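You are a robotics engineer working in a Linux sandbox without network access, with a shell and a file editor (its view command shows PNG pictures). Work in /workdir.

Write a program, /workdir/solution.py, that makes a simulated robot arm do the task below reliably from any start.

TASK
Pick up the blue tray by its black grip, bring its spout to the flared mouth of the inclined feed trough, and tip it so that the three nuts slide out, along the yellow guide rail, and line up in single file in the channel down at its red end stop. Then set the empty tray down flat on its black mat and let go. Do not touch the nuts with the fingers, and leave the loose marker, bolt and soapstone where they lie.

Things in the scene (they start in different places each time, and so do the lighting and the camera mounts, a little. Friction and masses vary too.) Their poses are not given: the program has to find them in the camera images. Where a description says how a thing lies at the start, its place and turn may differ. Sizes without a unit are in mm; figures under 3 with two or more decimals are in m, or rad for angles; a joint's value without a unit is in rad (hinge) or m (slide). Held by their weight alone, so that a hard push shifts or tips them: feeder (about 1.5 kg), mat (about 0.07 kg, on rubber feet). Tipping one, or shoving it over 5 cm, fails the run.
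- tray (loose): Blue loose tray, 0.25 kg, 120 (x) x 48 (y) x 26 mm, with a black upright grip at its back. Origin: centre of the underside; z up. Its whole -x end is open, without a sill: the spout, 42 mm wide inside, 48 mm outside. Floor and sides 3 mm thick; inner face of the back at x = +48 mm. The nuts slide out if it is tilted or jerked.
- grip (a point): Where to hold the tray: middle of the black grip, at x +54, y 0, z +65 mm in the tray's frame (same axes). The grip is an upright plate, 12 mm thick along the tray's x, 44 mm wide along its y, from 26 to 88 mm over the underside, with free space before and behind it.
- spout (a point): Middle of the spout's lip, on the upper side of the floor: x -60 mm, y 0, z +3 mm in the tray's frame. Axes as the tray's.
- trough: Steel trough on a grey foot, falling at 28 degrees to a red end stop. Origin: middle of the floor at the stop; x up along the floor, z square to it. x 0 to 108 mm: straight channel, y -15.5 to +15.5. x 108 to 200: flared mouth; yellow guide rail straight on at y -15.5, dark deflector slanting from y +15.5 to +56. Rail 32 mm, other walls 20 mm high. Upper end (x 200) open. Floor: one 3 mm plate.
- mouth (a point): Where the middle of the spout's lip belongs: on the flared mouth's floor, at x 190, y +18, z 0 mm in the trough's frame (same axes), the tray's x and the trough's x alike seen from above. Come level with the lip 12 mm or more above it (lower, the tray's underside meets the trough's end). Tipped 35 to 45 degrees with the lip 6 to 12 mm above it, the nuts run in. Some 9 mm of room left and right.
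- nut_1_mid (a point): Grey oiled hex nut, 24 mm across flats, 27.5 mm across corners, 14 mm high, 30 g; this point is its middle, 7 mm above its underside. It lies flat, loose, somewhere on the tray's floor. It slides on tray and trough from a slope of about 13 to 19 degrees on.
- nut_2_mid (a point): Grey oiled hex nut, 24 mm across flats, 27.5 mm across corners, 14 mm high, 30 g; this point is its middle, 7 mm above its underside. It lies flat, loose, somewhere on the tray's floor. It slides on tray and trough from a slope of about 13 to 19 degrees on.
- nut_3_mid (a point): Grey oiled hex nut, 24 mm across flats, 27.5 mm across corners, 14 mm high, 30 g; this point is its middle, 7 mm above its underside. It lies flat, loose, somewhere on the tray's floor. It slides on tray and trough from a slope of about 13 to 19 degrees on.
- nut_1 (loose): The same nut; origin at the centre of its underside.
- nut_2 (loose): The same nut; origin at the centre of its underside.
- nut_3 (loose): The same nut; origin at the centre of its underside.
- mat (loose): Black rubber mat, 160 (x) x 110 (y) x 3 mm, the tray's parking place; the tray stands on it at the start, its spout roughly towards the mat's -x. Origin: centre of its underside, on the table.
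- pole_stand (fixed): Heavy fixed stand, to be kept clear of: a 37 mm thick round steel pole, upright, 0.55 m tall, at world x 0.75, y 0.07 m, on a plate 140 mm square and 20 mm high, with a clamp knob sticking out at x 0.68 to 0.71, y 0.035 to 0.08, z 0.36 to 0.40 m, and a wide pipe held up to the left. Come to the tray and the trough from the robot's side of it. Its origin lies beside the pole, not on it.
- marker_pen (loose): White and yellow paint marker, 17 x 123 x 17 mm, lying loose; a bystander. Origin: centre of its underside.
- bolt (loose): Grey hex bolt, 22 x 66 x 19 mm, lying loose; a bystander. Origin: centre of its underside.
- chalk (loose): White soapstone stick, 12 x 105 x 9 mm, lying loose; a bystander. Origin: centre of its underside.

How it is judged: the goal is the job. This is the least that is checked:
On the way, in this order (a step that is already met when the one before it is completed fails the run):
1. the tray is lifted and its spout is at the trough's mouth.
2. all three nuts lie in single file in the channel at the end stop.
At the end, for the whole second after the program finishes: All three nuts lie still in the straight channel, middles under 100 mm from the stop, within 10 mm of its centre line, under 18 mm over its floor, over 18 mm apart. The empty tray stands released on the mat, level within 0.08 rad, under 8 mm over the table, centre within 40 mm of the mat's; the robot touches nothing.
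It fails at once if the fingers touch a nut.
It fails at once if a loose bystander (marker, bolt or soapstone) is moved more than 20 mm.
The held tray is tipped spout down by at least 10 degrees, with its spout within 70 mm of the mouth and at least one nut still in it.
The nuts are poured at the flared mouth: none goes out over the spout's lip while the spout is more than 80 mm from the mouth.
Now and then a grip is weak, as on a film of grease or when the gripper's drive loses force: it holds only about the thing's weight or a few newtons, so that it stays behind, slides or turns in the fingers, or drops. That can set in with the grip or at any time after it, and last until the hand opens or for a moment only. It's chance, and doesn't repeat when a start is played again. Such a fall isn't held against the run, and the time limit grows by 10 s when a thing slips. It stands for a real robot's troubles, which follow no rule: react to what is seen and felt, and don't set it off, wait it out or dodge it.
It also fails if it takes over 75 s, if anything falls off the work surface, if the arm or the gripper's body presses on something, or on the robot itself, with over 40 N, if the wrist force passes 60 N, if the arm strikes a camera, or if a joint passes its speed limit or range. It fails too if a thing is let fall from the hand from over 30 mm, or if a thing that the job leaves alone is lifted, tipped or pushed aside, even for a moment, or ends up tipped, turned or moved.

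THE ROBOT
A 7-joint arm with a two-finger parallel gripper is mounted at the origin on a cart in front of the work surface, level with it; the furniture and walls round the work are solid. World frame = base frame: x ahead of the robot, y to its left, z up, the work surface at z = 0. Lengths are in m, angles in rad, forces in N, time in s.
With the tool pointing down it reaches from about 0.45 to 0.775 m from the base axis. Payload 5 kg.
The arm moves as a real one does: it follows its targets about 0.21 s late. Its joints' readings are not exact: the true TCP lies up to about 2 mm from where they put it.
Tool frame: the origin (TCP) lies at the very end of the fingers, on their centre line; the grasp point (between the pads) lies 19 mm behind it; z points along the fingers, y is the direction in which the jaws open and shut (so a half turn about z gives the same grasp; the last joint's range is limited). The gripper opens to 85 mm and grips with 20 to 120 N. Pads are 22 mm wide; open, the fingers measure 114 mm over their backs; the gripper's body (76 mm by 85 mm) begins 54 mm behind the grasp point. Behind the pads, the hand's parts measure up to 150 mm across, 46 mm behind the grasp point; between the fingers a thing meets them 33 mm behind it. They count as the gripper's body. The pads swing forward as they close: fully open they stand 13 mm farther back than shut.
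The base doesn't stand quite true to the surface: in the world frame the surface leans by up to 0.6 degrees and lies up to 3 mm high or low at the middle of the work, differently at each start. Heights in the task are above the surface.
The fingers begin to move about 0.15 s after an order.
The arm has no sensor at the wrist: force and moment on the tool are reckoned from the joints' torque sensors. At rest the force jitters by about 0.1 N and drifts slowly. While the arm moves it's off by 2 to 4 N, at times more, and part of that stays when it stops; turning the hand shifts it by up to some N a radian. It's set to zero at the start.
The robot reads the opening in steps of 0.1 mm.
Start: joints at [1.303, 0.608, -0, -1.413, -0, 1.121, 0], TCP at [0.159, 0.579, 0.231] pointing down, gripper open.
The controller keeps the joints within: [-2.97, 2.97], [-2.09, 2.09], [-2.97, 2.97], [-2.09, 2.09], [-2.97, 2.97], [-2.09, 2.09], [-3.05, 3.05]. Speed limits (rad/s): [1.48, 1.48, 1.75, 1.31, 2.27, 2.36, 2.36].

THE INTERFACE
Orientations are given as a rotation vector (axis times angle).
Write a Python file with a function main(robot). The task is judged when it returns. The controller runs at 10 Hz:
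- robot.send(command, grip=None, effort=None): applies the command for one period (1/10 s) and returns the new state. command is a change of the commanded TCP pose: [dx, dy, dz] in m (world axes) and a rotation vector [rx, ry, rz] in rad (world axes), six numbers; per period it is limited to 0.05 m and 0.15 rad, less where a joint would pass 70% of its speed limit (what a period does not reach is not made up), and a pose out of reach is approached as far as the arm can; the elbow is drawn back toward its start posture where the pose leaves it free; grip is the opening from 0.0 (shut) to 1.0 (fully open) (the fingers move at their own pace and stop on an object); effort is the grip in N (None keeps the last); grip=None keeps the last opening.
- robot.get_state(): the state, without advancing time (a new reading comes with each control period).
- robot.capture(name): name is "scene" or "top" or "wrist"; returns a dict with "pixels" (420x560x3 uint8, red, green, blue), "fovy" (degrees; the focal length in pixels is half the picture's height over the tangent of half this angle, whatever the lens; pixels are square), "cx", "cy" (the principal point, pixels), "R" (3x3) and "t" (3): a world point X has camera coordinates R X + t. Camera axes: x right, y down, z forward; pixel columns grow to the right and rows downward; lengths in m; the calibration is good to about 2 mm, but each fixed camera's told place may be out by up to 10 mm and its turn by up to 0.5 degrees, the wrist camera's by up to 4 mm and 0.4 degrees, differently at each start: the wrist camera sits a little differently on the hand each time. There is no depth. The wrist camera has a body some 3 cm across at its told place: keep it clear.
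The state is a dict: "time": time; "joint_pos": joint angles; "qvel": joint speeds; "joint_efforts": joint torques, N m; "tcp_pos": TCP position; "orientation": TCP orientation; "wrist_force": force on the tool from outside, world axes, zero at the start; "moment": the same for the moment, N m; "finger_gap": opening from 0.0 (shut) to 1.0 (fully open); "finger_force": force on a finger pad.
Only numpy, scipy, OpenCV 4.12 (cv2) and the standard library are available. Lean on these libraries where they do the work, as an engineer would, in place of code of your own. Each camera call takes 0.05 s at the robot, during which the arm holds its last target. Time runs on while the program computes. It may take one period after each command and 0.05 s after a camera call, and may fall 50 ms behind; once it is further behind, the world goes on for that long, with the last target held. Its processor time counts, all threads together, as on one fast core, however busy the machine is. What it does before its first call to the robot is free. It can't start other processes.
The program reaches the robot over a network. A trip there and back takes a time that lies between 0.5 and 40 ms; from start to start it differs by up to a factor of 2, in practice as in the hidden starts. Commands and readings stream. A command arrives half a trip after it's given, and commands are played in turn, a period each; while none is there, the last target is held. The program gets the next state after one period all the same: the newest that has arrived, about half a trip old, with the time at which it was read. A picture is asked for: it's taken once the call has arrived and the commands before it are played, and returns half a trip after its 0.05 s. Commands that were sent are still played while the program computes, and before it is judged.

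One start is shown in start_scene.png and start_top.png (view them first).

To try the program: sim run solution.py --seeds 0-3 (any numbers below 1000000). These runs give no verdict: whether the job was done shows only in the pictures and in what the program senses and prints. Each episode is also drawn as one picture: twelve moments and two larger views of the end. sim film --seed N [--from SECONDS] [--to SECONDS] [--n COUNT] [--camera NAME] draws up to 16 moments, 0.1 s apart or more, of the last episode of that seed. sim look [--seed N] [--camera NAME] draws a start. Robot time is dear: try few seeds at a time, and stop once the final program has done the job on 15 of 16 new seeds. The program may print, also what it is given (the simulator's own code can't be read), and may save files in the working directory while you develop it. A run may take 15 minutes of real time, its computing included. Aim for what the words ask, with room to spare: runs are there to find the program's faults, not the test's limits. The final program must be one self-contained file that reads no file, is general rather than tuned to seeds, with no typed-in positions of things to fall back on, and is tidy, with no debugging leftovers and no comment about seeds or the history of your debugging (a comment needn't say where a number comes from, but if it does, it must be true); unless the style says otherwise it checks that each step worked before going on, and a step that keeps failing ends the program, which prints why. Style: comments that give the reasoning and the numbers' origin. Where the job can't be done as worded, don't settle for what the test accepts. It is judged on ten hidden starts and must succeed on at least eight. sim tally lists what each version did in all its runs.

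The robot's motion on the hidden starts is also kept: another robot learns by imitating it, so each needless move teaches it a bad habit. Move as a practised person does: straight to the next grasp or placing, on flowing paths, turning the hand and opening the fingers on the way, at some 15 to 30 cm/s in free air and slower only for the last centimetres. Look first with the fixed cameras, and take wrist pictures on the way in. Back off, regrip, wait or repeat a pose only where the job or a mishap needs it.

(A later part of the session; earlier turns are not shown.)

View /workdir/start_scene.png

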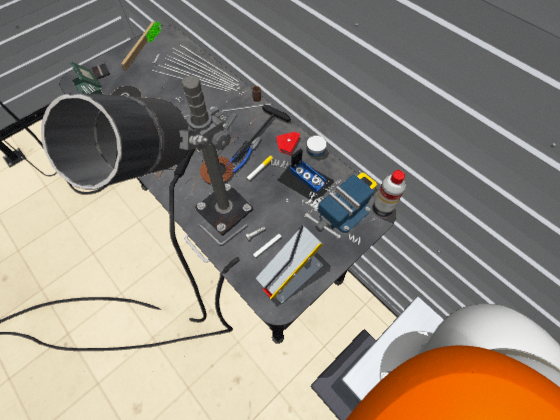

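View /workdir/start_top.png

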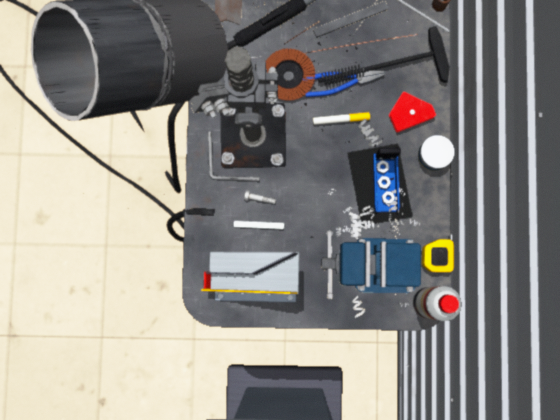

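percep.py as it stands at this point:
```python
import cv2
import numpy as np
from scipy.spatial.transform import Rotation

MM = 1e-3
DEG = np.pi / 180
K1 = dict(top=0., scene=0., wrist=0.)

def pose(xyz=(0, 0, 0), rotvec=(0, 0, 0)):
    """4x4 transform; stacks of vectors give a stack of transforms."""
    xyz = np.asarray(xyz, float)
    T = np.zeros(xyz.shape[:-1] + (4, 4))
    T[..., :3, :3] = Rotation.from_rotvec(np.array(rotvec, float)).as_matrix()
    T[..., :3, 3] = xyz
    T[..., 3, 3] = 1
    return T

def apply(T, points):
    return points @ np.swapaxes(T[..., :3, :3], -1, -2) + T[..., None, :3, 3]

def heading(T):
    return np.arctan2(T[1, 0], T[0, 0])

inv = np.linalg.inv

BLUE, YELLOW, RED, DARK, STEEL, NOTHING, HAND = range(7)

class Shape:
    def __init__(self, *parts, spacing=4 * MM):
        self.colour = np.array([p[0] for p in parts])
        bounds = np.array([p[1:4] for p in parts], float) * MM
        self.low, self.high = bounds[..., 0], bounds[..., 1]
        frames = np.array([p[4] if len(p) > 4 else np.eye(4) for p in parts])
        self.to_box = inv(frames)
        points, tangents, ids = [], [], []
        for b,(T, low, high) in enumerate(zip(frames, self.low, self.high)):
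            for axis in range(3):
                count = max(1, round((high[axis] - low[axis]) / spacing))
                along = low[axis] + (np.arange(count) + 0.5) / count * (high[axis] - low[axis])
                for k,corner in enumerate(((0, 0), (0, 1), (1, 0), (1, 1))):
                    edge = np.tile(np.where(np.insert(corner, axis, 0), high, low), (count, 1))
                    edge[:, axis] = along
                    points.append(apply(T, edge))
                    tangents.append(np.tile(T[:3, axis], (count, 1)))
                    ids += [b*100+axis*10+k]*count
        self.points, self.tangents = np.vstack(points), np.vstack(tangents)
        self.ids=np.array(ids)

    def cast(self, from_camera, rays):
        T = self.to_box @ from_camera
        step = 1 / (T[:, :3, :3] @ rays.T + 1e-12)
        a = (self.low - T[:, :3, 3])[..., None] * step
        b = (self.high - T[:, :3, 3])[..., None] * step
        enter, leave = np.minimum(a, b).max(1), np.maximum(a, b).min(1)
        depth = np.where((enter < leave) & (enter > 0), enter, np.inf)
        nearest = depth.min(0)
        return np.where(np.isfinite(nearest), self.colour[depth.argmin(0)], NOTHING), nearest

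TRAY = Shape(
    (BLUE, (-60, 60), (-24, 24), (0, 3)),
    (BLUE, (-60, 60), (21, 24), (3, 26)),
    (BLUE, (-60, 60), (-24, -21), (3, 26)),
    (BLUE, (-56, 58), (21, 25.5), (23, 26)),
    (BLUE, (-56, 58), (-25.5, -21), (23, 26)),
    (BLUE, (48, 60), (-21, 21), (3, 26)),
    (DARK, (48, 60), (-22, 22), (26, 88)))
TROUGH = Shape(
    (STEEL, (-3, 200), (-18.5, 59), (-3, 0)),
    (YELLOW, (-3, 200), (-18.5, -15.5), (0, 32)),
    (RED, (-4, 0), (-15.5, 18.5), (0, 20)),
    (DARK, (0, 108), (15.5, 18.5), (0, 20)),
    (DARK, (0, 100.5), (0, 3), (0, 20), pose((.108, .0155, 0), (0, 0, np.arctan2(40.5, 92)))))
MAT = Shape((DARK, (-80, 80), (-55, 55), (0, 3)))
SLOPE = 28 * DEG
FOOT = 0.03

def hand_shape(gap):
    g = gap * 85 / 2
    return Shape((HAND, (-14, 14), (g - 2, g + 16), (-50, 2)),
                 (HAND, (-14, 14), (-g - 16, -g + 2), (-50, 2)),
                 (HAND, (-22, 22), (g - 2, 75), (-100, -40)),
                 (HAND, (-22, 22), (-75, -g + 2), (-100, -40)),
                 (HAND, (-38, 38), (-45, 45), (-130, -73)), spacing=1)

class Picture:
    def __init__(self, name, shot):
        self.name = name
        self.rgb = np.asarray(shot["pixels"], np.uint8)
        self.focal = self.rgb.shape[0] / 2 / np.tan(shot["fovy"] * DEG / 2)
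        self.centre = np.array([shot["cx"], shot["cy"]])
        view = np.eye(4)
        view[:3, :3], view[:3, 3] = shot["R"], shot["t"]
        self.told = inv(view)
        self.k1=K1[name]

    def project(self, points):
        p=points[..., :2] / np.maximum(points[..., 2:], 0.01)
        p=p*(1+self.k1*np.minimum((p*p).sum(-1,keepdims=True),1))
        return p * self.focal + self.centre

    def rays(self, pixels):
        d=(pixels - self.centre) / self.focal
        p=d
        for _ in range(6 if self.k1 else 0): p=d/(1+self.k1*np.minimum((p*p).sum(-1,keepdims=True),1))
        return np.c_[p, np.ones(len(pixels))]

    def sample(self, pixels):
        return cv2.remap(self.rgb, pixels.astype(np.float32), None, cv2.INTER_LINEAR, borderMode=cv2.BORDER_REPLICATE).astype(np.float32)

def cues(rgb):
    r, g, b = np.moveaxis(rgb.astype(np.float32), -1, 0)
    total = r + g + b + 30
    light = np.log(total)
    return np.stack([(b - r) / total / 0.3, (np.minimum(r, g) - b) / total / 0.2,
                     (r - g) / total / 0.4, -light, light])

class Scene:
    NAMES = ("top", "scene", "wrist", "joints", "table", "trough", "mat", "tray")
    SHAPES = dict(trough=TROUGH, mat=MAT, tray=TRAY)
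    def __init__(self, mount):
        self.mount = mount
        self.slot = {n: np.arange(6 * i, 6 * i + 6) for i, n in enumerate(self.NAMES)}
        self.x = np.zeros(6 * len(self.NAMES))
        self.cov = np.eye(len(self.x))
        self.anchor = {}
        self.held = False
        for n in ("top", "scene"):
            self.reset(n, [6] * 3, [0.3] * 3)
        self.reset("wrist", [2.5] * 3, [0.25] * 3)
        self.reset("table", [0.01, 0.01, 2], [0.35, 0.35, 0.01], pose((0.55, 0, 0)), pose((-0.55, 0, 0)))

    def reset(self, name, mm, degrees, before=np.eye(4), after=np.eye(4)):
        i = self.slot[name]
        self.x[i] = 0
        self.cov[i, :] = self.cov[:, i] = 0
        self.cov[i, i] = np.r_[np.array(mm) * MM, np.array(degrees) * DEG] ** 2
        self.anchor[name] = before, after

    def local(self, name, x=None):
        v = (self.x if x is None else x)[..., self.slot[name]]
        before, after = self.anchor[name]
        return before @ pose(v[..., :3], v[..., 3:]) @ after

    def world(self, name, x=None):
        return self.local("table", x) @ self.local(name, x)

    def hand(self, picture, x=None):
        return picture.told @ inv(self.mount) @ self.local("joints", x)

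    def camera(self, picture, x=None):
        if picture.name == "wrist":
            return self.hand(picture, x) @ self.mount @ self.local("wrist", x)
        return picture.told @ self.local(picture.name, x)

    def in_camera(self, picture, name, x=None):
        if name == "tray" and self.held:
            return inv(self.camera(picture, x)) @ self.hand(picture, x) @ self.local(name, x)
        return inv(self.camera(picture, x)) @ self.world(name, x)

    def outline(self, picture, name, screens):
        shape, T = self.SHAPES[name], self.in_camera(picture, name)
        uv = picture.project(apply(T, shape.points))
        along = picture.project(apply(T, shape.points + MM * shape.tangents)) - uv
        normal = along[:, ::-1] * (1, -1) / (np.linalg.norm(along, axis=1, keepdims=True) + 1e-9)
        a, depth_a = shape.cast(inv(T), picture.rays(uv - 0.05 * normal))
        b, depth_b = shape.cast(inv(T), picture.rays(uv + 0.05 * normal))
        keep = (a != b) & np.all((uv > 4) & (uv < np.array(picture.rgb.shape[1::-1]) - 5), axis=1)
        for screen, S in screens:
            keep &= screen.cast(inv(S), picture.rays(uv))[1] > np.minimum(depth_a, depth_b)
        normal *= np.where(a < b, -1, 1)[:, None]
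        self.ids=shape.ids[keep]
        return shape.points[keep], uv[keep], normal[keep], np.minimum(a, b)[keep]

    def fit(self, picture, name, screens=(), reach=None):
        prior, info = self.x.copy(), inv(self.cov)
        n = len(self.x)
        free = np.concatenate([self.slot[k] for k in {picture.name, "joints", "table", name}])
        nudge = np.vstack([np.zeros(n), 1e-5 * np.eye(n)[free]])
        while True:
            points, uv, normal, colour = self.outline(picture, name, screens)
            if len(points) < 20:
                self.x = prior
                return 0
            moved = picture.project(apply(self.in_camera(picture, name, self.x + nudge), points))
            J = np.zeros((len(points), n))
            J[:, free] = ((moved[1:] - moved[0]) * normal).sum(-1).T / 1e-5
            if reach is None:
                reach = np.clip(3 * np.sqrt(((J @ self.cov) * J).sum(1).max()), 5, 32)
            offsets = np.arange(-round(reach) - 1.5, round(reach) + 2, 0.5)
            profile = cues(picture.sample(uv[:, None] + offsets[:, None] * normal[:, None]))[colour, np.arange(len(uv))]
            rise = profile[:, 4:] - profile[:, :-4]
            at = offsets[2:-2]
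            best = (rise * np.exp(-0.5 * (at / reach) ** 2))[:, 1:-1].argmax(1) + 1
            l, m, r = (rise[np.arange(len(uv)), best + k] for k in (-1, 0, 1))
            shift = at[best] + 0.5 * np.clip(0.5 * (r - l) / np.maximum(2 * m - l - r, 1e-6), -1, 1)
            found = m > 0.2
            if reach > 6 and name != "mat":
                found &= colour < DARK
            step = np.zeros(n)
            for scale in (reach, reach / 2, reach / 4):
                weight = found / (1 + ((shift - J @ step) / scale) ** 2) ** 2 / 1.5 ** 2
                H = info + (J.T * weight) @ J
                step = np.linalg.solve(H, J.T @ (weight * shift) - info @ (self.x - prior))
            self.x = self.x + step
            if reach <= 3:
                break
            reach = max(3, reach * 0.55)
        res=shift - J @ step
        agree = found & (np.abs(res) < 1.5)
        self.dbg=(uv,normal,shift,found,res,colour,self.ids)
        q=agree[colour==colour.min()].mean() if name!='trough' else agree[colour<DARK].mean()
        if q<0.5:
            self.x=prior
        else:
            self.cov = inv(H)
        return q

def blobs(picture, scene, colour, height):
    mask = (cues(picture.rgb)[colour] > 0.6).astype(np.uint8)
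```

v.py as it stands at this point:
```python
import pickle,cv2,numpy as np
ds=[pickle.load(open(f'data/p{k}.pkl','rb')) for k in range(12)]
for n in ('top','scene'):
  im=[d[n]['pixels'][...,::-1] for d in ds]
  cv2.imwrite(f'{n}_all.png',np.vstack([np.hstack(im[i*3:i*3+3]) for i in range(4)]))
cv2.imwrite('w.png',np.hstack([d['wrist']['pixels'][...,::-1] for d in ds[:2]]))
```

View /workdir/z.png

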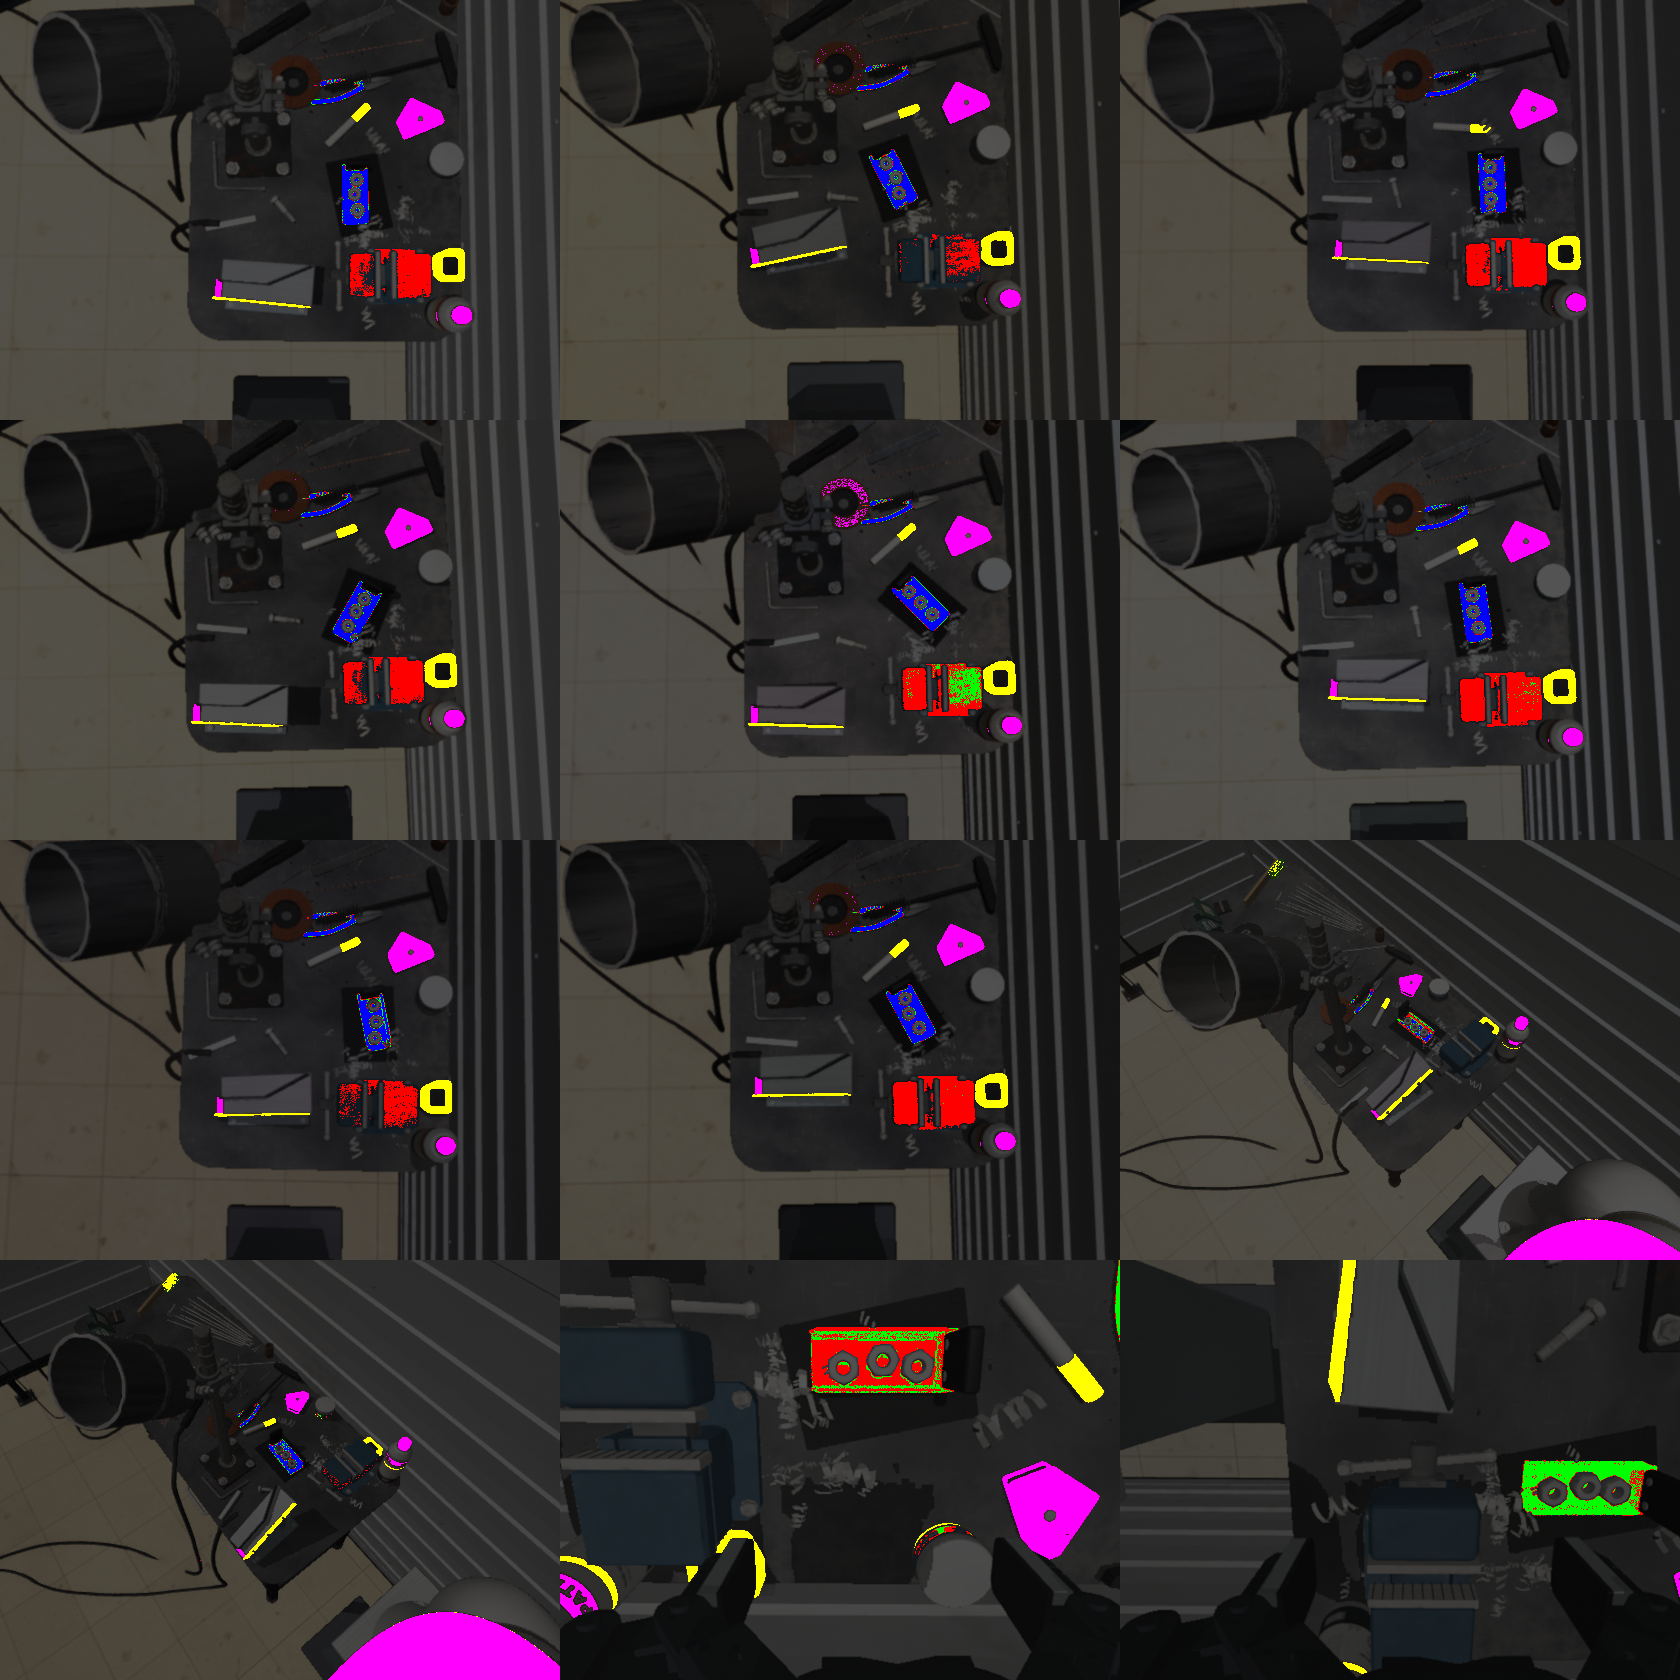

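```bash
cd /workdir; cat > part1.py <<'E'
"""Pour three nuts from a tray into an inclined trough and put the tray back on its mat.

The fixed cameras find tray, mat and trough to a centimetre or two. Box models of the three are
then fitted to the colour edges of every picture, in one Kalman filter that also estimates the
cameras' mounting errors and the table's lean. Wrist pictures taken in passing bring the error
down to a millimetre or two and, once the tray is held, show whether it moves in the fingers.
The paths are splines whose control points follow the estimates while the arm is under way.
"""
import cv2
import numpy as np
from scipy.interpolate import BSpline
from scipy.spatial.transform import Rotation

MM = 1e-3
DEG = np.pi / 180
PERIOD = 0.1
inv = np.linalg.inv


class Failure(Exception):
    """The job cannot go on; the message says why."""


class Slip(Exception):
    """The tray has moved in the fingers or has left them."""


# ---------------------------------------------------------------- geometry

def pose(xyz=(0, 0, 0), rotvec=(0, 0, 0)):
    """4x4 transform; stacks of vectors give a stack of transforms."""
    xyz = np.asarray(xyz, float)
    T = np.zeros(xyz.shape[:-1] + (4, 4))
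    T[..., :3, :3] = Rotation.from_rotvec(np.array(rotvec, float)).as_matrix()
    T[..., :3, 3] = xyz
    T[..., 3, 3] = 1
    return T


def apply(T, points):
    return points @ np.swapaxes(T[..., :3, :3], -1, -2) + T[..., None, :3, 3]


def twist(start, end):
    """Shift and rotation vector, in the parent's axes, that take one pose to another."""
    turn = Rotation.from_matrix(end[:3, :3] @ start[:3, :3].T).as_rotvec()
    return np.r_[end[:3, 3] - start[:3, 3], turn]


def heading(T):
    return np.arctan2(T[1, 0], T[0, 0])


def wrap(angle):
    return (angle + np.pi) % (2 * np.pi) - np.pi


def coordinates(T):
    """x, y, z, heading, pitch, roll: the coordinates in which paths are laid out."""
    return np.r_[T[:3, 3], Rotation.from_matrix(T[:3, :3]).as_euler("ZYX")]


def from_coordinates(c):
    return pose(c[:3], Rotation.from_euler("ZYX", c[3:6]).as_rotvec())


# ---------------------------------------------------------------- models

# In order of trust: an edge between two colours is looked for with the cue of the earlier one.
BLUE, YELLOW, RED, DARK, STEEL, NOTHING = range(6)


class Shape:
    """Coloured boxes, each (colour, x range, y range, z range in mm[, frame])."""

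    def __init__(self, *boxes, spacing=4 * MM):
        self.colour = np.array([box[0] for box in boxes])
        bounds = np.array([box[1:4] for box in boxes], float) * MM
        self.low, self.high = bounds[..., 0], bounds[..., 1]
        frames = np.array([box[4] if len(box) > 4 else np.eye(4) for box in boxes])
        self.to_box = inv(frames)
        points, tangents = [], []
        for T, low, high in zip(frames, self.low, self.high):
            for axis in range(3):
                length = high[axis] - low[axis]
                count = max(1, round(length / spacing))
                for corner in ((0, 0), (0, 1), (1, 0), (1, 1)):
                    edge = np.tile(np.where(np.insert(corner, axis, 0), high, low), (count, 1))
                    edge[:, axis] += (np.arange(count) + 0.5) / count * length
                    points.append(apply(T, edge))
                    tangents.append(np.tile(T[:3, axis], (count, 1)))
        self.points, self.tangents = np.vstack(points), np.vstack(tangents)

    def cast(self, in_camera, rays):
        """Colour and depth of the first box that each camera ray meets."""
        T = self.to_box @ inv(in_camera)
        per_metre = 1 / (T[:, :3, :3] @ rays.T + 1e-12)
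        a = (self.low - T[:, :3, 3])[..., None] * per_metre
        b = (self.high - T[:, :3, 3])[..., None] * per_metre
        enter, leave = np.minimum(a, b).max(1), np.maximum(a, b).min(1)
        depth = np.where((enter < leave) & (enter > 0), enter, np.inf)
        nearest = depth.min(0)
        return np.where(np.isfinite(nearest), self.colour[depth.argmin(0)], NOTHING), nearest


# Sizes are the task's. The tray's rolled rims, the allowance for the grip's rounded edges, the
# trough's wall thickness, its plate's outline and FOOT were measured in wrist pictures.
SHAPES = {
    "tray": Shape((BLUE, (-60, 60), (-24, 24), (0, 3)),
                  (BLUE, (-60, 60), (21, 24), (3, 26)),
                  (BLUE, (-60, 60), (-24, -21), (3, 26)),
                  (BLUE, (-56, 58), (21, 25.5), (23, 26)),
                  (BLUE, (-56, 58), (-25.5, -21), (23, 26)),
                  (BLUE, (48, 60), (-21, 21), (3, 26)),
                  (DARK, (48, 59.7), (-21.4, 21.4), (26, 86.5))),
    "trough": Shape((STEEL, (-3, 200), (-18.5, 59), (-3, 0)),
                    (YELLOW, (-2.5, 200), (-18.5, -15.5), (0, 32)),
                    (RED, (-3, 0), (-15.5, 18.5), (0, 20)),
                    (DARK, (0, 108), (15.8, 18.5), (0, 20)),
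                    (DARK, (0, 100.5), (0.2, 2.8), (0, 20),
                     pose((0.108, 0.0155, 0), (0, 0, np.arctan2(40.5, 92))))),
    "mat": Shape((DARK, (-80, 80), (-55, 55), (2.9, 3))),
}
FOOT = 35 * MM                                  # height of the trough's origin over the table
SLOPE = pose(rotvec=(0, -28 * DEG, 0))
MAT_TOP = 3 * MM
GRIP = pose((0.054, 0, 0.065))
SPOUT = pose((-0.060, 0, 0.003))
MOUTH = pose((0.190, 0.018, 0))
# The tool in the grip's frame: pointing down, jaws along the tray's x, TCP 19 mm past the grasp
# point. Of the two such grasps this one has the camera on the tray's +y, clear of the arm.
GRASP = pose((0, 0, -0.019), np.pi * np.sqrt(0.5) * np.array([1, 1, 0]))


def hand_shape(gap):
    """Generous boxes round fingers, linkage and body in the tool frame: what they may hide."""
    inner, tip = gap * 85 / 2 - 2, 2 - 13 * gap ** 2
    return Shape((DARK, (-14, 14), (inner, inner + 18), (-50, tip)),
                 (DARK, (-14, 14), (-inner - 18, -inner), (-50, tip)),
                 (DARK, (-22, 22), (inner, 75), (-100, tip - 42)),
                 (DARK, (-22, 22), (-75, -inner), (-100, tip - 42)),
                 (DARK, (-38, 38), (-45, 45), (-130, -73)), spacing=1)


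# ---------------------------------------------------------------- seeing

def cue(rgb, colour):
    """How much pixels look like a colour, about 0 to 1. Ratios, so that shadows matter little."""
    r, g, b = np.moveaxis(rgb.astype(np.float32), -1, 0)
    total = r + g + b + 30                      # the 30 quietens the noise in black pixels
    if colour == BLUE:
        return (b - (r + g) / 2) / total / 0.22
    if colour == YELLOW:
        return (np.minimum(r, g) - b) / total / 0.2
    if colour == RED:
        return (r - g) / total / 0.4
    return np.log(total) * (-1 if colour == DARK else 1)


class Picture:
    def __init__(self, name, shot, gap=1.0):
        self.name, self.gap = name, gap
        self.rgb = np.ascontiguousarray(shot["pixels"], np.uint8)
        self.size = np.array(self.rgb.shape[1::-1])
        self.focal = self.size[1] / 2 / np.tan(shot["fovy"] * DEG / 2)
        self.centre = np.array([shot["cx"], shot["cy"]])
        view = np.eye(4)
        view[:3, :3], view[:3, 3] = shot["R"], shot["t"]
        self.told = inv(view)

    def project(self, points):
        return points[..., :2] / np.maximum(points[..., 2:], 0.01) * self.focal + self.centre

    def rays(self, pixels):
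        return np.c_[(pixels - self.centre) / self.focal, np.ones(len(pixels))]

    def contains(self, pixels):
        return np.all((pixels > 4) & (pixels < self.size - 5), axis=-1)

    def sample(self, pixels):
        """Colours at a 2-D array of pixel positions."""
        return cv2.remap(self.rgb, pixels.astype(np.float32), None, cv2.INTER_LINEAR,
                         borderMode=cv2.BORDER_REPLICATE)

    def blobs(self, mask, height):
        """Rectangles (centre, heading, length, width) round a mask's blobs, at a given height."""
        mask = cv2.morphologyEx(mask.astype(np.uint8), cv2.MORPH_CLOSE, np.ones((3, 3), np.uint8))
        for contour in cv2.findContours(mask, cv2.RETR_EXTERNAL, cv2.CHAIN_APPROX_NONE)[0]:
            if len(contour) < 10:
                continue
            rays = self.rays(contour[:, 0]) @ self.told[:3, :3].T
            flat = self.told[:2, 3] + rays[:, :2] * (height - self.told[2, 3]) / rays[:, 2:]
            centre, (a, b), angle = cv2.minAreaRect((flat / MM).astype(np.float32))
            yield (np.array(centre) * MM, (angle + (90 if b > a else 0)) * DEG,
                   max(a, b) * MM, min(a, b) * MM)


class Scene:
    """Kalman filter over small corrections to the poses of cameras, table and things.

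    A pose is before @ correction @ after. Things stand in the table's frame, except that a held
    tray is kept in the tool's. "joints" is the error of the arm's reading in a single picture.
    """
    NAMES = ("top", "scene", "wrist", "joints", "table", "trough", "mat", "tray")

    def __init__(self, mount):
        self.mount = mount
        self.slot = {name: np.arange(6 * i, 6 * i + 6) for i, name in enumerate(self.NAMES)}
        self.x = np.zeros(6 * len(self.NAMES))
        self.cov = np.eye(len(self.x))
        self.anchor = {}
        self.held = False
        # Standard deviations: about 0.6 of the error bounds that the task gives.
        self.reset("top", 6, 0.3)
        self.reset("scene", 6, 0.3)
        self.reset("wrist", 2.5, 0.25)
        self.reset("joints", 0.7, 0.1)
        self.reset("table", (0.01, 0.01, 2), (0.35, 0.35, 0.01))

    def reset(self, name, mm, degrees, before=np.eye(4), after=np.eye(4)):
        i = self.slot[name]
        self.x[i] = 0
        self.cov[i, :] = self.cov[:, i] = 0
        self.anchor[name] = before, after
        self.loosen(name, mm, degrees)

    def loosen(self, name, mm, degrees):
        i = self.slot[name]
        self.cov[i, i] += np.r_[np.ones(3) * mm * MM, np.ones(3) * degrees * DEG] ** 2

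    def local(self, name, x=None):
        correction = (self.x if x is None else x)[..., self.slot[name]]
        before, after = self.anchor[name]
        return before @ pose(correction[..., :3], correction[..., 3:]) @ after

    def world(self, name, x=None):
        return self.local("table", x) @ self.local(name, x)

    def in_camera(self, picture, name, x=None):
        camera = picture.told
        if picture.name == "wrist":
            if name == "tray" and self.held:
                return inv(self.mount @ self.local("wrist", x)) @ self.local(name, x)
            camera = camera @ inv(self.mount) @ self.local("joints", x) @ self.mount
        return inv(camera @ self.local(picture.name, x)) @ self.world(name, x)

    def screens(self, picture, name):
        """The shapes that may hide a thing in a picture, with their poses in the camera."""
        found = []
        if picture.name == "wrist":
            found.append((hand_shape(picture.gap), inv(self.mount @ self.local("wrist"))))
        if name != "tray" and "tray" in self.anchor and (picture.name == "wrist" or not self.held):
            found.append((SHAPES["tray"], self.in_camera(picture, "tray")))
        return found

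    def outline(self, picture, name, screens):
        """Visible model points between two colours: point, pixel, normal into the colour, colour."""
        shape, T = SHAPES[name], self.in_camera(picture, name)
        pixel = picture.project(apply(T, shape.points))
        along = picture.project(apply(T, shape.points + MM * shape.tangents)) - pixel
        normal = along[:, ::-1] * (1, -1) / (np.linalg.norm(along, axis=1, keepdims=True) + 1e-9)
        a, depth_a = shape.cast(T, picture.rays(pixel - 0.05 * normal))
        b, depth_b = shape.cast(T, picture.rays(pixel + 0.05 * normal))
        keep = (a != b) & picture.contains(pixel)
        for screen, S in screens:
            keep &= screen.cast(S, picture.rays(pixel))[1] > np.minimum(depth_a, depth_b)
        normal[a < b] *= -1
        return shape.points[keep], pixel[keep], normal[keep], np.minimum(a, b)[keep]

    @staticmethod
    def find_edges(picture, pixel, normal, colour, reach):
        """How far along each normal the colour sets in (pixels), and whether it clearly does."""
        offsets = np.arange(-round(reach) - 1.5, round(reach) + 2, 0.5)
        rgb = picture.sample(pixel[:, None] + offsets[:, None] * normal[:, None])
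        profile = np.zeros(rgb.shape[:2])
        for c in np.unique(colour):
            profile[colour == c] = cue(rgb[colour == c], c)
        rise, at = profile[:, 4:] - profile[:, :-4], offsets[2:-2]
        best = (rise * np.exp(-0.5 * (at / reach) ** 2))[:, 1:-1].argmax(1) + 1
        left, peak, right = (rise[np.arange(len(rise)), best + k] for k in (-1, 0, 1))
        vertex = 0.5 * (right - left) / np.maximum(2 * peak - left - right, 1e-6)
        return at[best] + 0.5 * np.clip(vertex, -1, 1), peak > 0.2

    def fit(self, picture, name):
        """Update the estimates from a thing's edges in a picture, if at least half of them match.

        Returns the share that matched. The search starts as wide as the estimate is unsure.
        """
        self.reset("joints", 0.7, 0.1)
        prior, information = self.x.copy(), inv(self.cov)
        free = np.concatenate([self.slot[k] for k in (picture.name, "joints", "table", name)])
        nudges = np.vstack([0 * prior, 1e-5 * np.eye(len(prior))[free]])
        screens, reach = self.screens(picture, name), None
        while reach != 3:
            points, pixel, normal, colour = self.outline(picture, name, screens)
            if len(points) < 25:
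                self.x = prior
                return 0.0
            moved = picture.project(apply(self.in_camera(picture, name, self.x + nudges), points))
            J = np.zeros((len(points), len(prior)))
            J[:, free] = ((moved[1:] - moved[0]) * normal).sum(-1).T / 1e-5
            if reach is None:
                reach = np.clip(3 * np.sqrt((J @ self.cov * J).sum(1).max()), 5, 36)
            else:
                reach = max(3, 0.55 * reach)
            shift, found = self.find_edges(picture, pixel, normal, colour, reach)
            # Shadows make light-dark edges everywhere, so those count only in a narrow search.
            trusted = colour <= max(RED, colour.min())
            found &= trusted | (reach < 6)
            step = 0 * prior
            for scale in (reach, reach / 2, reach / 4):
                # Outliers fade out; 1.5 pixels of noise allows for neighbours erring together.
                weight = found / (1 + ((shift - J @ step) / scale) ** 2) ** 2 / 1.5 ** 2
                H = information + (J.T * weight) @ J
                step = np.linalg.solve(H, J.T @ (weight * shift) - information @ (self.x - prior))
            self.x = self.x + step
        share = (found & (np.abs(shift - J @ step) < 1.5))[trusted].mean()
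        if share < 0.5:
            self.x = prior
        else:
            self.cov = inv(H)
        return share

    def choose(self, name, guesses, pictures, mm, degrees, after=np.eye(4), bonus=None):
        """Fit a thing from each guessed pose and keep the best. Returns whether any fitted."""
        start, best = (self.x, self.cov), None
        for guess in guesses:
            self.x, self.cov = start[0].copy(), start[1].copy()
            self.reset(name, mm, degrees, guess, after)
            shares = [self.fit(picture, name) for picture in pictures]
            score = sum(shares) + (sum(map(bonus, pictures)) if bonus else 0)
            if max(shares) >= 0.6 and (best is None or score > best[0]):
                best = score, self.x, self.cov, self.anchor[name]
        self.x, self.cov = best[1:3] if best else start
        if best:
            self.anchor[name] = best[3]
        return best is not None

    def find_trough(self, pictures):
        """The rail is the long, thin yellow blob with the red stop beside one end."""
        for picture in pictures:
            middle = apply(SLOPE, np.array([[0.0985, -0.017, 0.024]]))[0] + (0, 0, FOOT)
            stops = [b[0] for b in picture.blobs(cue(picture.rgb, RED) > 0.55, FOOT + 0.01)]
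            guesses = []
            for centre, angle, length, width in picture.blobs(
                    cue(picture.rgb, YELLOW) > 0.6, middle[2]):
                if length < 0.12 or width > length / 4:
                    continue
                for yaw in (angle, angle + np.pi):
                    T = pose((*centre, FOOT), (0, 0, yaw)) @ pose((*-middle[:2], 0))
                    if any(np.linalg.norm(stop - T[:2, 3]) < 0.04 for stop in stops):
                        guesses.append(T)
            if self.choose("trough", guesses, pictures, (15, 15, 4), (0.1, 0.1, 4), SLOPE):
                return True
        return False

    def find_tray(self, pictures):
        """The tray is the blue blob of its size; the black grip tells which end is the back."""
        for picture in pictures:
            blue, blobs = cue(picture.rgb, BLUE), []
            # The vise is bluish too and the cameras differ in saturation, so try several levels.
            for level in (0.5, 0.7, 0.9, 1.1):
                blobs += picture.blobs(blue > level, 0.018)
            # Seen from above, the grip hides the last 10 mm or so of the tray's 120 x 48 mm.
            misfit = [np.hypot(b[2] - 0.112, b[3] - 0.050) for b in blobs]
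            if not blobs or min(misfit) > 0.025:
                continue
            centre, angle = blobs[np.argmin(misfit)][:2]
            guesses = [pose((*centre, MAT_TOP), (0, 0, yaw)) @ pose((0.004, 0, 0))
                       for yaw in (angle, angle + np.pi)]
            if self.choose("tray", guesses, pictures, (10, 10, 0.5), (0.1, 0.1, 4),
                           bonus=self.grip_darkness):
                return True
        return False

    def grip_darkness(self, picture):
        y, z = np.meshgrid(np.linspace(-0.015, 0.015, 5), np.linspace(0.035, 0.08, 7))
        points = np.stack([0 * y + 0.054, y, z], -1)
        pixel = picture.project(apply(self.in_camera(picture, "tray"), points))
        return cue(picture.sample(pixel), DARK).mean()

    def find_mat(self, pictures):
        """The mat lies under the tray, turned roughly as the tray is."""
        tray = self.local("tray")
        guesses = [pose((*tray[:2, 3], 0), (0, 0, heading(tray) + turn * DEG))
                   for turn in (-12, 12)]
        return self.choose("mat", guesses, pictures, (10, 10, 0.1), (0.1, 0.1, 8))

    def nut_share(self, picture):
        """Share of the tray's inside, at the height of the nuts' tops, that is not blue."""
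        x, y = np.meshgrid(np.arange(-46, 42, 2) * MM, np.arange(-16, 17, 2) * MM)
        points = apply(self.in_camera(picture, "tray"), np.stack([x, y, 0 * x + 0.017], -1))
        pixel = picture.project(points)
        seen = picture.contains(pixel)
        for screen, S in self.screens(picture, "tray"):
            depth = screen.cast(S, picture.rays(pixel.reshape(-1, 2)))[1]
            seen &= depth.reshape(seen.shape) > points[..., 2]
        blue = cue(picture.sample(pixel), BLUE)[seen]
        return np.mean(blue < 0.35 * np.percentile(blue, 90)) if blue.size else 0.0
E
cat > part2.py <<'E'


# ---------------------------------------------------------------- moving

ARM_LENGTH = 0.22       # m per rad: a turn is timed like a move of this many metres


def spline(rows):
    degree = min(3, len(rows) - 1)
    knots = np.r_[np.zeros(degree), np.linspace(0, 1, len(rows) - degree + 1), np.ones(degree)]
    return BSpline(knots, np.array(rows), degree)


def timing(path, acceleration):
    """The path's parameter in each period, keeping to its speeds (last column) and acceleration."""
    u = np.linspace(0, 1, 300)
    rows = path(u)
    steps = np.diff(rows[:, :6] * np.repeat((1, ARM_LENGTH), 3), axis=0)
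    length = np.linalg.norm(steps, axis=1) + 1e-9
    bend = np.linalg.norm(np.diff(steps / length[:, None], axis=0), axis=1) / length[1:]
    speed = np.r_[0, np.minimum(rows[1:-1, 6], np.sqrt(1.5 * acceleration / (bend + 1e-9))), 0]
    for i in range(len(length)):
        speed[i + 1] = min(speed[i + 1], np.sqrt(speed[i] ** 2 + 2 * acceleration * length[i]))
    for i in reversed(range(len(length))):
        speed[i] = min(speed[i], np.sqrt(speed[i + 1] ** 2 + 2 * acceleration * length[i]))
    time = np.r_[0, np.cumsum(2 * length / (speed[1:] + speed[:-1]))]
    return np.interp(np.linspace(0, time[-1], int(time[-1] / PERIOD) + 2), time, u)


class Arm:
    def __init__(self, robot):
        self.robot = robot
        self.state = robot.get_state()
        self.target = self.tcp

    @property
    def tcp(self):
        return pose(self.state["tcp_pos"], self.state["orientation"])

    def capture(self, name):
        return Picture(name, self.robot.capture(name), self.state["finger_gap"])

    def step(self, command=np.zeros(6), grip=None, effort=None):
        # Within the controller's 0.05 m and 0.15 rad, so that self.target stays its target too.
        command = command / max(1, np.linalg.norm(command[:3]) / 0.045,
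                                np.linalg.norm(command[3:]) / 0.14)
        self.state = self.robot.send(command, grip, effort)
        position = self.target[:3, 3] + command[:3]
        self.target = pose(rotvec=command[3:]) @ self.target
        self.target[:3, 3] = position

    def follow(self, plan, tool, acceleration, grip=None):
        """Move a frame along a spline, yielding the periods left after each one.

        plan() gives the control points (coordinates and speed) and tool() the TCP in that frame.
        Both are asked anew in every period, and any change in them is blended in.
        """
        schedule = timing(spline(plan()), acceleration)
        for k in range(1, len(schedule)):
            path, left = spline(plan()), len(schedule) - 1 - k
            last, now = (from_coordinates(path(u)) @ tool() for u in schedule[k - 1:k + 1])
            self.step(twist(last, now) + max(0.3, 1 / (left + 1)) * twist(self.target, last), grip)
            yield left


def point(c, speed, shift=(0, 0, 0), **change):
    """A control point: coordinates c, shifted in the axes of their heading, some replaced."""
    row = np.r_[c[:6], speed]
    row[:3] += pose(rotvec=(0, 0, row[3]))[:3, :3] @ shift
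    for key, value in change.items():
        row[("x", "y", "z", "yaw", "pitch", "roll").index(key)] = value
    return row


# ---------------------------------------------------------------- the job

OPENING = 0.55
EFFORT = 100
TILT = 40 * DEG


class Job:
    def __init__(self, robot):
        self.arm = Arm(robot)
        fixed = [self.arm.capture("top"), self.arm.capture("scene")]
        self.wrist = self.arm.capture("wrist")
        self.scene = Scene(inv(self.arm.tcp) @ self.wrist.told)
        if not self.scene.find_trough(fixed):
            raise Failure("the trough is not to be seen")
        if not self.scene.find_tray(fixed):
            raise Failure("the tray is not to be seen")
        self.mat_ok = self.scene.find_mat(fixed[:1])
        self.home = self.scene.local("tray")
        self.picture_time = 0

    def look(self):
        self.wrist = self.arm.capture("wrist")
        self.picture_time = self.arm.state["time"]
        return self.wrist

    def due(self, interval):
        return self.arm.state["time"] - self.picture_time > interval

    def in_view(self, name, points):
        camera = self.arm.tcp @ self.scene.mount
        pixel = self.wrist.project(apply(inv(camera) @ self.scene.world(name), np.array(points)))
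        return self.wrist.contains(pixel).all() and pixel[:, 1].max() < 290

    def mouth(self):
        trough = self.scene.world("trough")
        return np.r_[(trough @ MOUTH)[:3, 3], heading(trough), 0, 0]

    def reach(self):
        arm, scene = self.arm, self.scene
        start = coordinates(arm.target @ inv(GRASP))

        def plan():
            grip, mouth = coordinates(scene.world("tray") @ GRIP), self.mouth()
            stop = scene.world("trough")[:3, 3]
            high = mouth[2] + 0.12
            return [point(start, 0.3),
                    point(start, 0.3, x=stop[0] - 0.03, y=stop[1] + 0.17, z=high),
                    point(mouth, 0.25, y=mouth[1] + 0.05, z=high, yaw=grip[3] / 2),
                    point(mouth, 0.25, x=mouth[0] + 0.05, y=grip[1] + 0.02, z=high - 0.01, yaw=grip[3]),
                    point(grip, 0.2, (0, 0, 0.13)),
                    point(grip, 0.14, (0, 0, 0.06)),
                    point(grip, 0.06)]

        for left in arm.follow(plan, lambda: GRASP, 0.6):
            if left < 15:
                arm.robot  # placeholder
            if self.due(0.35) and left > 1:
                names = [n for n, p in (("trough", [(0.09, 0, 0), (0.17, 0, 0)]), ("tray", [(-0.06, 0, 0), (0.04, 0, 0)])) if self.in_view(n, p)]
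                if names:
                    picture = self.look()
                    for n in names:
                        scene.fit(picture, n)
                    if "tray" in names: scene.fit(picture, "mat")
E
echo
```

```bash
cd /workdir; python3 - <<'E'
s=open('part2.py').read()
s=s[:s.index('        for left in arm.follow(plan, lambda: GRASP, 0.6):')]
s+='''        for left in arm.follow(plan, lambda: GRASP, 0.6):
            if self.in_view("tray", [(0, 0, 0)]) and left < 20:
                arm.grip = OPENING
            if self.due(0.35) and left > 3:
                names = [n for n, p in (("trough", [(0.09, 0, 0), (0.17, 0, 0)]), ("tray", [(-0.06, 0, 0), (0.04, 0, 0)])) if self.in_view(n, p)]
                if names:
                    picture = self.look()
                    for n in names:
                        scene.fit(picture, n)
                    if "tray" in names: scene.fit(picture, "mat")

    def grasp(self):
        arm, scene = self.arm, self.scene
        arm.grip = 0.0
        for _ in range(20):
            gap = arm.state["finger_gap"]
            arm.step()
            if arm.state["finger_force"] > 5 and abs(arm.state["finger_gap"] - gap) < 0.005:
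                break
        self.home = scene.local("tray")
        hold = inv(arm.tcp) @ scene.world("tray") @ GRIP
        scene.held = True
        scene.reset("tray", (0.7, 5, 2), (0.7, 0.7, 0.7), inv(GRASP) @ pose((0, *(GRASP @ hold)[1:3, 3])), inv(GRIP))
        scene.fit(self.look(), "tray")
        self.first = scene.local("tray")

    def tool(self):
        return inv(self.scene.local("tray") @ GRIP)

    def watch(self, interval=0.45):
        if self.due(interval):
            picture = self.look()
            self.scene.loosen("tray", (0.3, 2, 2), (1, 1, 0.3))
            share = self.scene.fit(picture, "tray")
            self.nuts = self.scene.nut_share(picture)
            self.scene.fit(picture, "trough")

    def at_mouth(self, tilt, up, back=0.0):
        mouth = self.mouth()
        spout = from_coordinates(point(mouth, 0, (back, -0.001, up), pitch=-tilt))
        return coordinates(spout @ inv(SPOUT) @ GRIP)

    def carry(self):
        start = coordinates(self.arm.target @ inv(self.tool()))

        def plan():
            end = self.at_mouth(0, 0.016)
            high = end[2] + 0.02
            return [point(start, 0.1), point(start, 0.2, (0, 0, 0.06)),
                    point(start, 0.22, z=high, yaw=0.85 * start[3] + 0.15 * end[3]),
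                    point(end, 0.2, (0.035, 0.04, 0), z=high),
                    point(end, 0.12, (0.02, 0, 0.01)), point(end, 0.05)]

        for left in self.arm.follow(plan, self.tool, 0.5):
            self.watch()

    def pour(self):
        def plan():
            return [point(self.at_mouth(tilt * DEG, up * MM), 0.13)
                    for tilt, up in ((0, 16), (4, 15), (12, 12), (20, 10), (28, 9), (36, 9), (40, 9))]

        for left in self.arm.follow(plan, self.tool, 0.4):
            self.watch()
        for _ in range(10):
            self.arm.step()
            self.watch(0.15)
            if self.nuts < 0.04: break

    def put_back(self):
        start = coordinates(self.arm.target @ inv(self.tool()))

        def plan():
            mat = self.scene.local("mat")
            end = coordinates(self.scene.local("table") @ pose((*mat[:2, 3], self.home[2, 3]), (0, 0, heading(self.home))) @ GRIP)
            clear = self.at_mouth(10 * DEG, 0.025, 0.025)
            return [point(start, 0.2), point(self.at_mouth(28 * DEG, 0.02, 0.012), 0.25),
                    point(clear, 0.25, (0, 0.03, 0)),
                    point(end, 0.25, z=clear[2] - 0.01, yaw=0.85 * end[3] + 0.15 * start[3]),
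                    point(end, 0.2, (0, 0, 0.06)), point(end, 0.1, (0, 0, 0.02)), point(end, 0.03)]

        for left in self.arm.follow(plan, self.tool, 0.6):
            if left > 3: self.watch()
        for _ in range(2): self.arm.step()
        self.arm.grip = OPENING
        for _ in range(15):
            self.arm.step()
            if self.arm.state["finger_gap"] > 0.3: break
        start = coordinates(self.arm.target @ inv(GRASP))
        for _ in self.arm.follow(lambda: [point(start, 0.2), point(start, 0.2, (0, 0, 0.075))], lambda: GRASP, 0.6): pass
        for _ in range(2): self.arm.step()
        for n in ("top", "scene", "wrist"): self.arm.capture(n)


def main(robot):
    cv2.setNumThreads(1)
    job = Job(robot)
    job.reach()
    job.grasp()
    job.carry()
    job.pour()
    job.put_back()
'''
s=s.replace("def step(self, command=np.zeros(6), grip=None, effort=None):","def step(self, command=np.zeros(6)):").replace("self.robot.send(command, grip, effort)","self.robot.send(command, self.grip, EFFORT)").replace("acceleration, grip=None)","acceleration)").replace("last), grip)","last))").replace("        self.target = self.tcp\n","        self.target = self.tcp\n        self.grip = 1.0\n")
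open('part2.py','w').write(s)
E
cat > rec.py <<'E'


# ================= development recorder
import pickle, os, time as _t
_main=main; LOG=dict(steps=[],pics=[],fits=[],ev=[])
class _R:
    def __init__(s,r): s.r=r
    def get_state(s): return s.r.get_state()
    def send(s,c,g=None,e=None):
        st=s.r.send(c,g,e); LOG['steps'].append((dict(st),np.array(c),g,e)); return st
    def capture(s,n):
        c=s.r.capture(n); LOG['pics'].append(dict(c,name=n,s1=dict(s.r.get_state()))); return c
_fit=Scene.fit
def _f(self,p,n,*a,**k):
    q=_fit(self,p,n,*a,**k)
    LOG['fits'].append(dict(pic=len(LOG['pics'])-1,cam=p.name,name=n,q=q,held=self.held,local=self.local(n),world=self.world(n),x=self.x.copy(),sd=np.sqrt(np.diag(self.cov)),incam=self.in_camera(p,n)))
    return q
Scene.fit=_f
def _wrapm(cls,n):
    f=getattr(cls,n)
    def g(self,*a,**k):
        LOG['ev'].append((LOG['steps'][-1][0]['time'] if LOG['steps'] else 0,n,None))
        try: r=f(self,*a,**k)
        except Exception as e:
            LOG['ev'].append((LOG['steps'][-1][0]['time'],n+'!',repr(e))); raise
        LOG['ev'][-1]=LOG['ev'][-1] if r is None or LOG['ev'][-1][1]!=n else (*LOG['ev'][-1][:2],r)
        return r
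    setattr(cls,n,g)
for _n in ('reach','grasp','carry','pour','put_back','release','recover','set_down','relocate'):
    if hasattr(Job,_n): _wrapm(Job,_n)
for _n in ('nut_share','nuts_in_channel'):
    if hasattr(Scene,_n): _wrapm(Scene,_n)
def main(robot):
    try: _main(_R(robot))
    finally:
        for n in ('top','scene'): _R(robot).capture(n)
        k=0
        while True:
            try: f=open(f'/workdir/data/r{k}.pkl','xb'); break
            except FileExistsError: k+=1
        pickle.dump(LOG,f); f.close()
        print('log',k,' '.join(f"{n}@{t:.1f}"+(f"={np.round(r,2) if not isinstance(r,str) else r}" if r is not None else '') for t,n,r in LOG['ev'] if n!='nut_share'))
E
cat > mk.sh <<'E'
cat part1.py part2.py > solution.py; cat solution.py rec.py > dev.py
E
sh mk.sh
cat > t1.py <<'E'
from solution import *
import pickle,time
np.set_printoptions(precision=3,suppress=True,linewidth=170)
for k in range(12):
    d=pickle.load(open(f'data/p{k}.pkl','rb'));P=[Picture(n,d[n]) for n in ('top','scene')]
    t=time.time();S=Scene(np.eye(4));r=S.find_trough(P),S.find_tray(P),S.find_mat(P[:1]);t=time.time()-t
    print(k,r,round(t,2),*[(S.world(n)[:3,3],round(heading(S.world(n))/DEG)) for n in ('trough','tray','mat')],(inv(S.world('mat'))@S.world('tray'))[:2,3],(S.world('trough')@MOUTH)[:3,3])
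E
OMP_NUM_THREADS=1 python3 t1.py
```

```text
0 (True, True, True) 0.06 (array([0.445, 0.141, 0.042]), -95) (array([ 0.639, -0.128,  0.007]), 1) (array([ 0.639, -0.138,  0.003]), 12) [0.002 0.01 ] [ 0.45  -0.029  0.13 ]
1 (True, True, True) 0.06 (array([0.488, 0.174, 0.035]), -80) (array([ 0.645, -0.1  ,  0.   ]), 26) (array([ 0.645, -0.106, -0.003]), 18) [0.002 0.005] [0.536 0.012 0.123]
2 (True, True, True) 0.05 (array([0.51 , 0.134, 0.034]), -94) (array([ 0.647, -0.177,  0.004]), 2) (array([ 0.64 , -0.188,  0.001]), 4) [0.008 0.011] [ 0.516 -0.035  0.123]
3 (True, True, True) 0.05 (array([0.426, 0.183, 0.041]), -93) (array([ 0.624, -0.143,  0.006]), -31) (array([ 0.627, -0.15 ,  0.003]), -23) [-0.005  0.005] [0.434 0.014 0.129]
4 (True, True, True) 0.05 (array([0.429, 0.18 , 0.036]), -92) (array([ 0.658, -0.16 ,  0.003]), 44) (array([ 0.655, -0.164,  0.   ]), 48) [0.005 0.001] [0.441 0.011 0.125]
5 (True, True, True) 0.05 (array([0.497, 0.133, 0.036]), -93) (array([ 0.649, -0.152,  0.005]), 7) (array([ 0.641, -0.156,  0.002]), 8) [0.008 0.003] [ 0.505 -0.036  0.125]
6 (True, True, True) 0.05 (array([0.471, 0.116, 0.04 ]), -88) (array([ 0.657, -0.192,  0.007]), 12) (array([ 0.652, -0.183,  0.004]), 3) [ 0.005 -0.009] [ 0.495 -0.051  0.129]
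7 (True, True, True) 0.05 (array([0.512, 0.147, 0.037]), -91) (array([ 0.661, -0.156,  0.003]), 27) (array([ 0.653, -0.159, -0.   ]), 32) [ 0.008 -0.002] [ 0.527 -0.021  0.125]
8 (True, True, True) 0.05 (array([0.516, 0.167, 0.034]), -81) (array([ 0.65 , -0.116,  0.004]), 4) (array([ 0.659, -0.113,  0.001]), 13) [-0.01  -0.001] [0.56  0.004 0.123]
9 (True, True, True) 0.05 (array([0.466, 0.109, 0.035]), -81) (array([ 0.647, -0.11 ,  0.003]), -21) (array([ 0.656, -0.113, -0.   ]), -16) [-0.009  0.001] [ 0.51  -0.054  0.123]
10 (True, True, True) 0.05 (array([0.43 , 0.196, 0.038]), -78) (array([ 0.63 , -0.106,  0.004]), 17) (array([ 0.638, -0.111,  0.001]), 17) [-0.005  0.008] [0.483 0.036 0.126]
11 (True, True, True) 0.05 (array([0.453, 0.201, 0.033]), -85) (array([ 0.634, -0.088,  0.003]), -2) (array([ 0.645, -0.086,  0.   ]), 0) [-0.011 -0.001] [0.486 0.036 0.122]
```

```bash
cd /workdir; sim run dev.py --seeds 0-1; cat > show.py <<'E'
import pickle,sys,cv2,numpy as np
from solution import *
np.set_printoptions(precision=1,suppress=True,linewidth=200)
L=pickle.load(open(f'data/r{sys.argv[1]}.pkl','rb'))
mode=sys.argv[2] if len(sys.argv)>2 else 'f'
t0,t1=(float(sys.argv[3]),float(sys.argv[4])) if len(sys.argv)>4 else (0,99)
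if 'f' in mode:
  for f in L['fits']:
    t=L['pics'][f['pic']]['s1']['time']
    if not t0<=t<=t1: continue
    c=coordinates(GRASP@f['local']@GRIP if f['held'] and f['name']=='tray' else f['world'])
    i=Scene.NAMES.index(f['name'])*6
    print(f['pic'],f"{t:.2f}",f['cam'],f['name'],'H' if f['held'] else '',f"{f['q']:.2f}",c[:3]*1e3,c[3:]/DEG,'sd',f['sd'][i:i+3]*1e3,'cam',f['x'][12:15]*1e3,'dz %.1f'%(f['x'][32]*1e3))
  print([(round(t,1),round(float(r),2)) for t,n,r in L['ev'] if n=='nut_share'])
if 's' in mode:
  pp=None
  for s,c,g,e in L['steps']:
    if t0<=s['time']<=t1: print(f"{s['time']:.2f}",s['tcp_pos']*1e3,'v %.0f w %.2f'%(np.linalg.norm(c[:3])*1e4,np.linalg.norm(c[3:])*10),g,e,'gap %.1f F %.1f'%(s['finger_gap']*85,s['finger_force']),s['wrist_force'],np.round(s['joint_pos'],2).tolist())
if 'p' in mode:
  im=[]
  for i,c in enumerate(L['pics']):
    if not t0<=c['s1']['time']<=t1: continue
    a=np.ascontiguousarray(c['pixels'][...,::-1]);p=Picture(c['name'],c)
    for f in L['fits']:
      if f['pic']==i and f['cam']==c['name']:
        for u in p.project(apply(f['incam'],SHAPES[f['name']].points[::2])):
          if p.contains(u): a[int(round(u[1])),int(round(u[0]))]=(0,255,0) if f['q']>=.5 else (0,0,255)
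    cv2.putText(a,f"{i} t={c['s1']['time']:.1f}",(5,20),0,.7,(0,255,255),2);im.append(a)
  n=5 if len(im)>16 else 4 if len(im)>6 else 3
  while len(im)%n: im.append(im[0]*0)
  z=np.vstack([np.hstack(im[i:i+n]) for i in range(0,len(im),n)])
  s=min(1,2000/max(z.shape));cv2.imwrite('z.png',cv2.resize(z,None,fx=s,fy=s,interpolation=cv2.INTER_AREA))
E
python3 show.py 0 fsp
```

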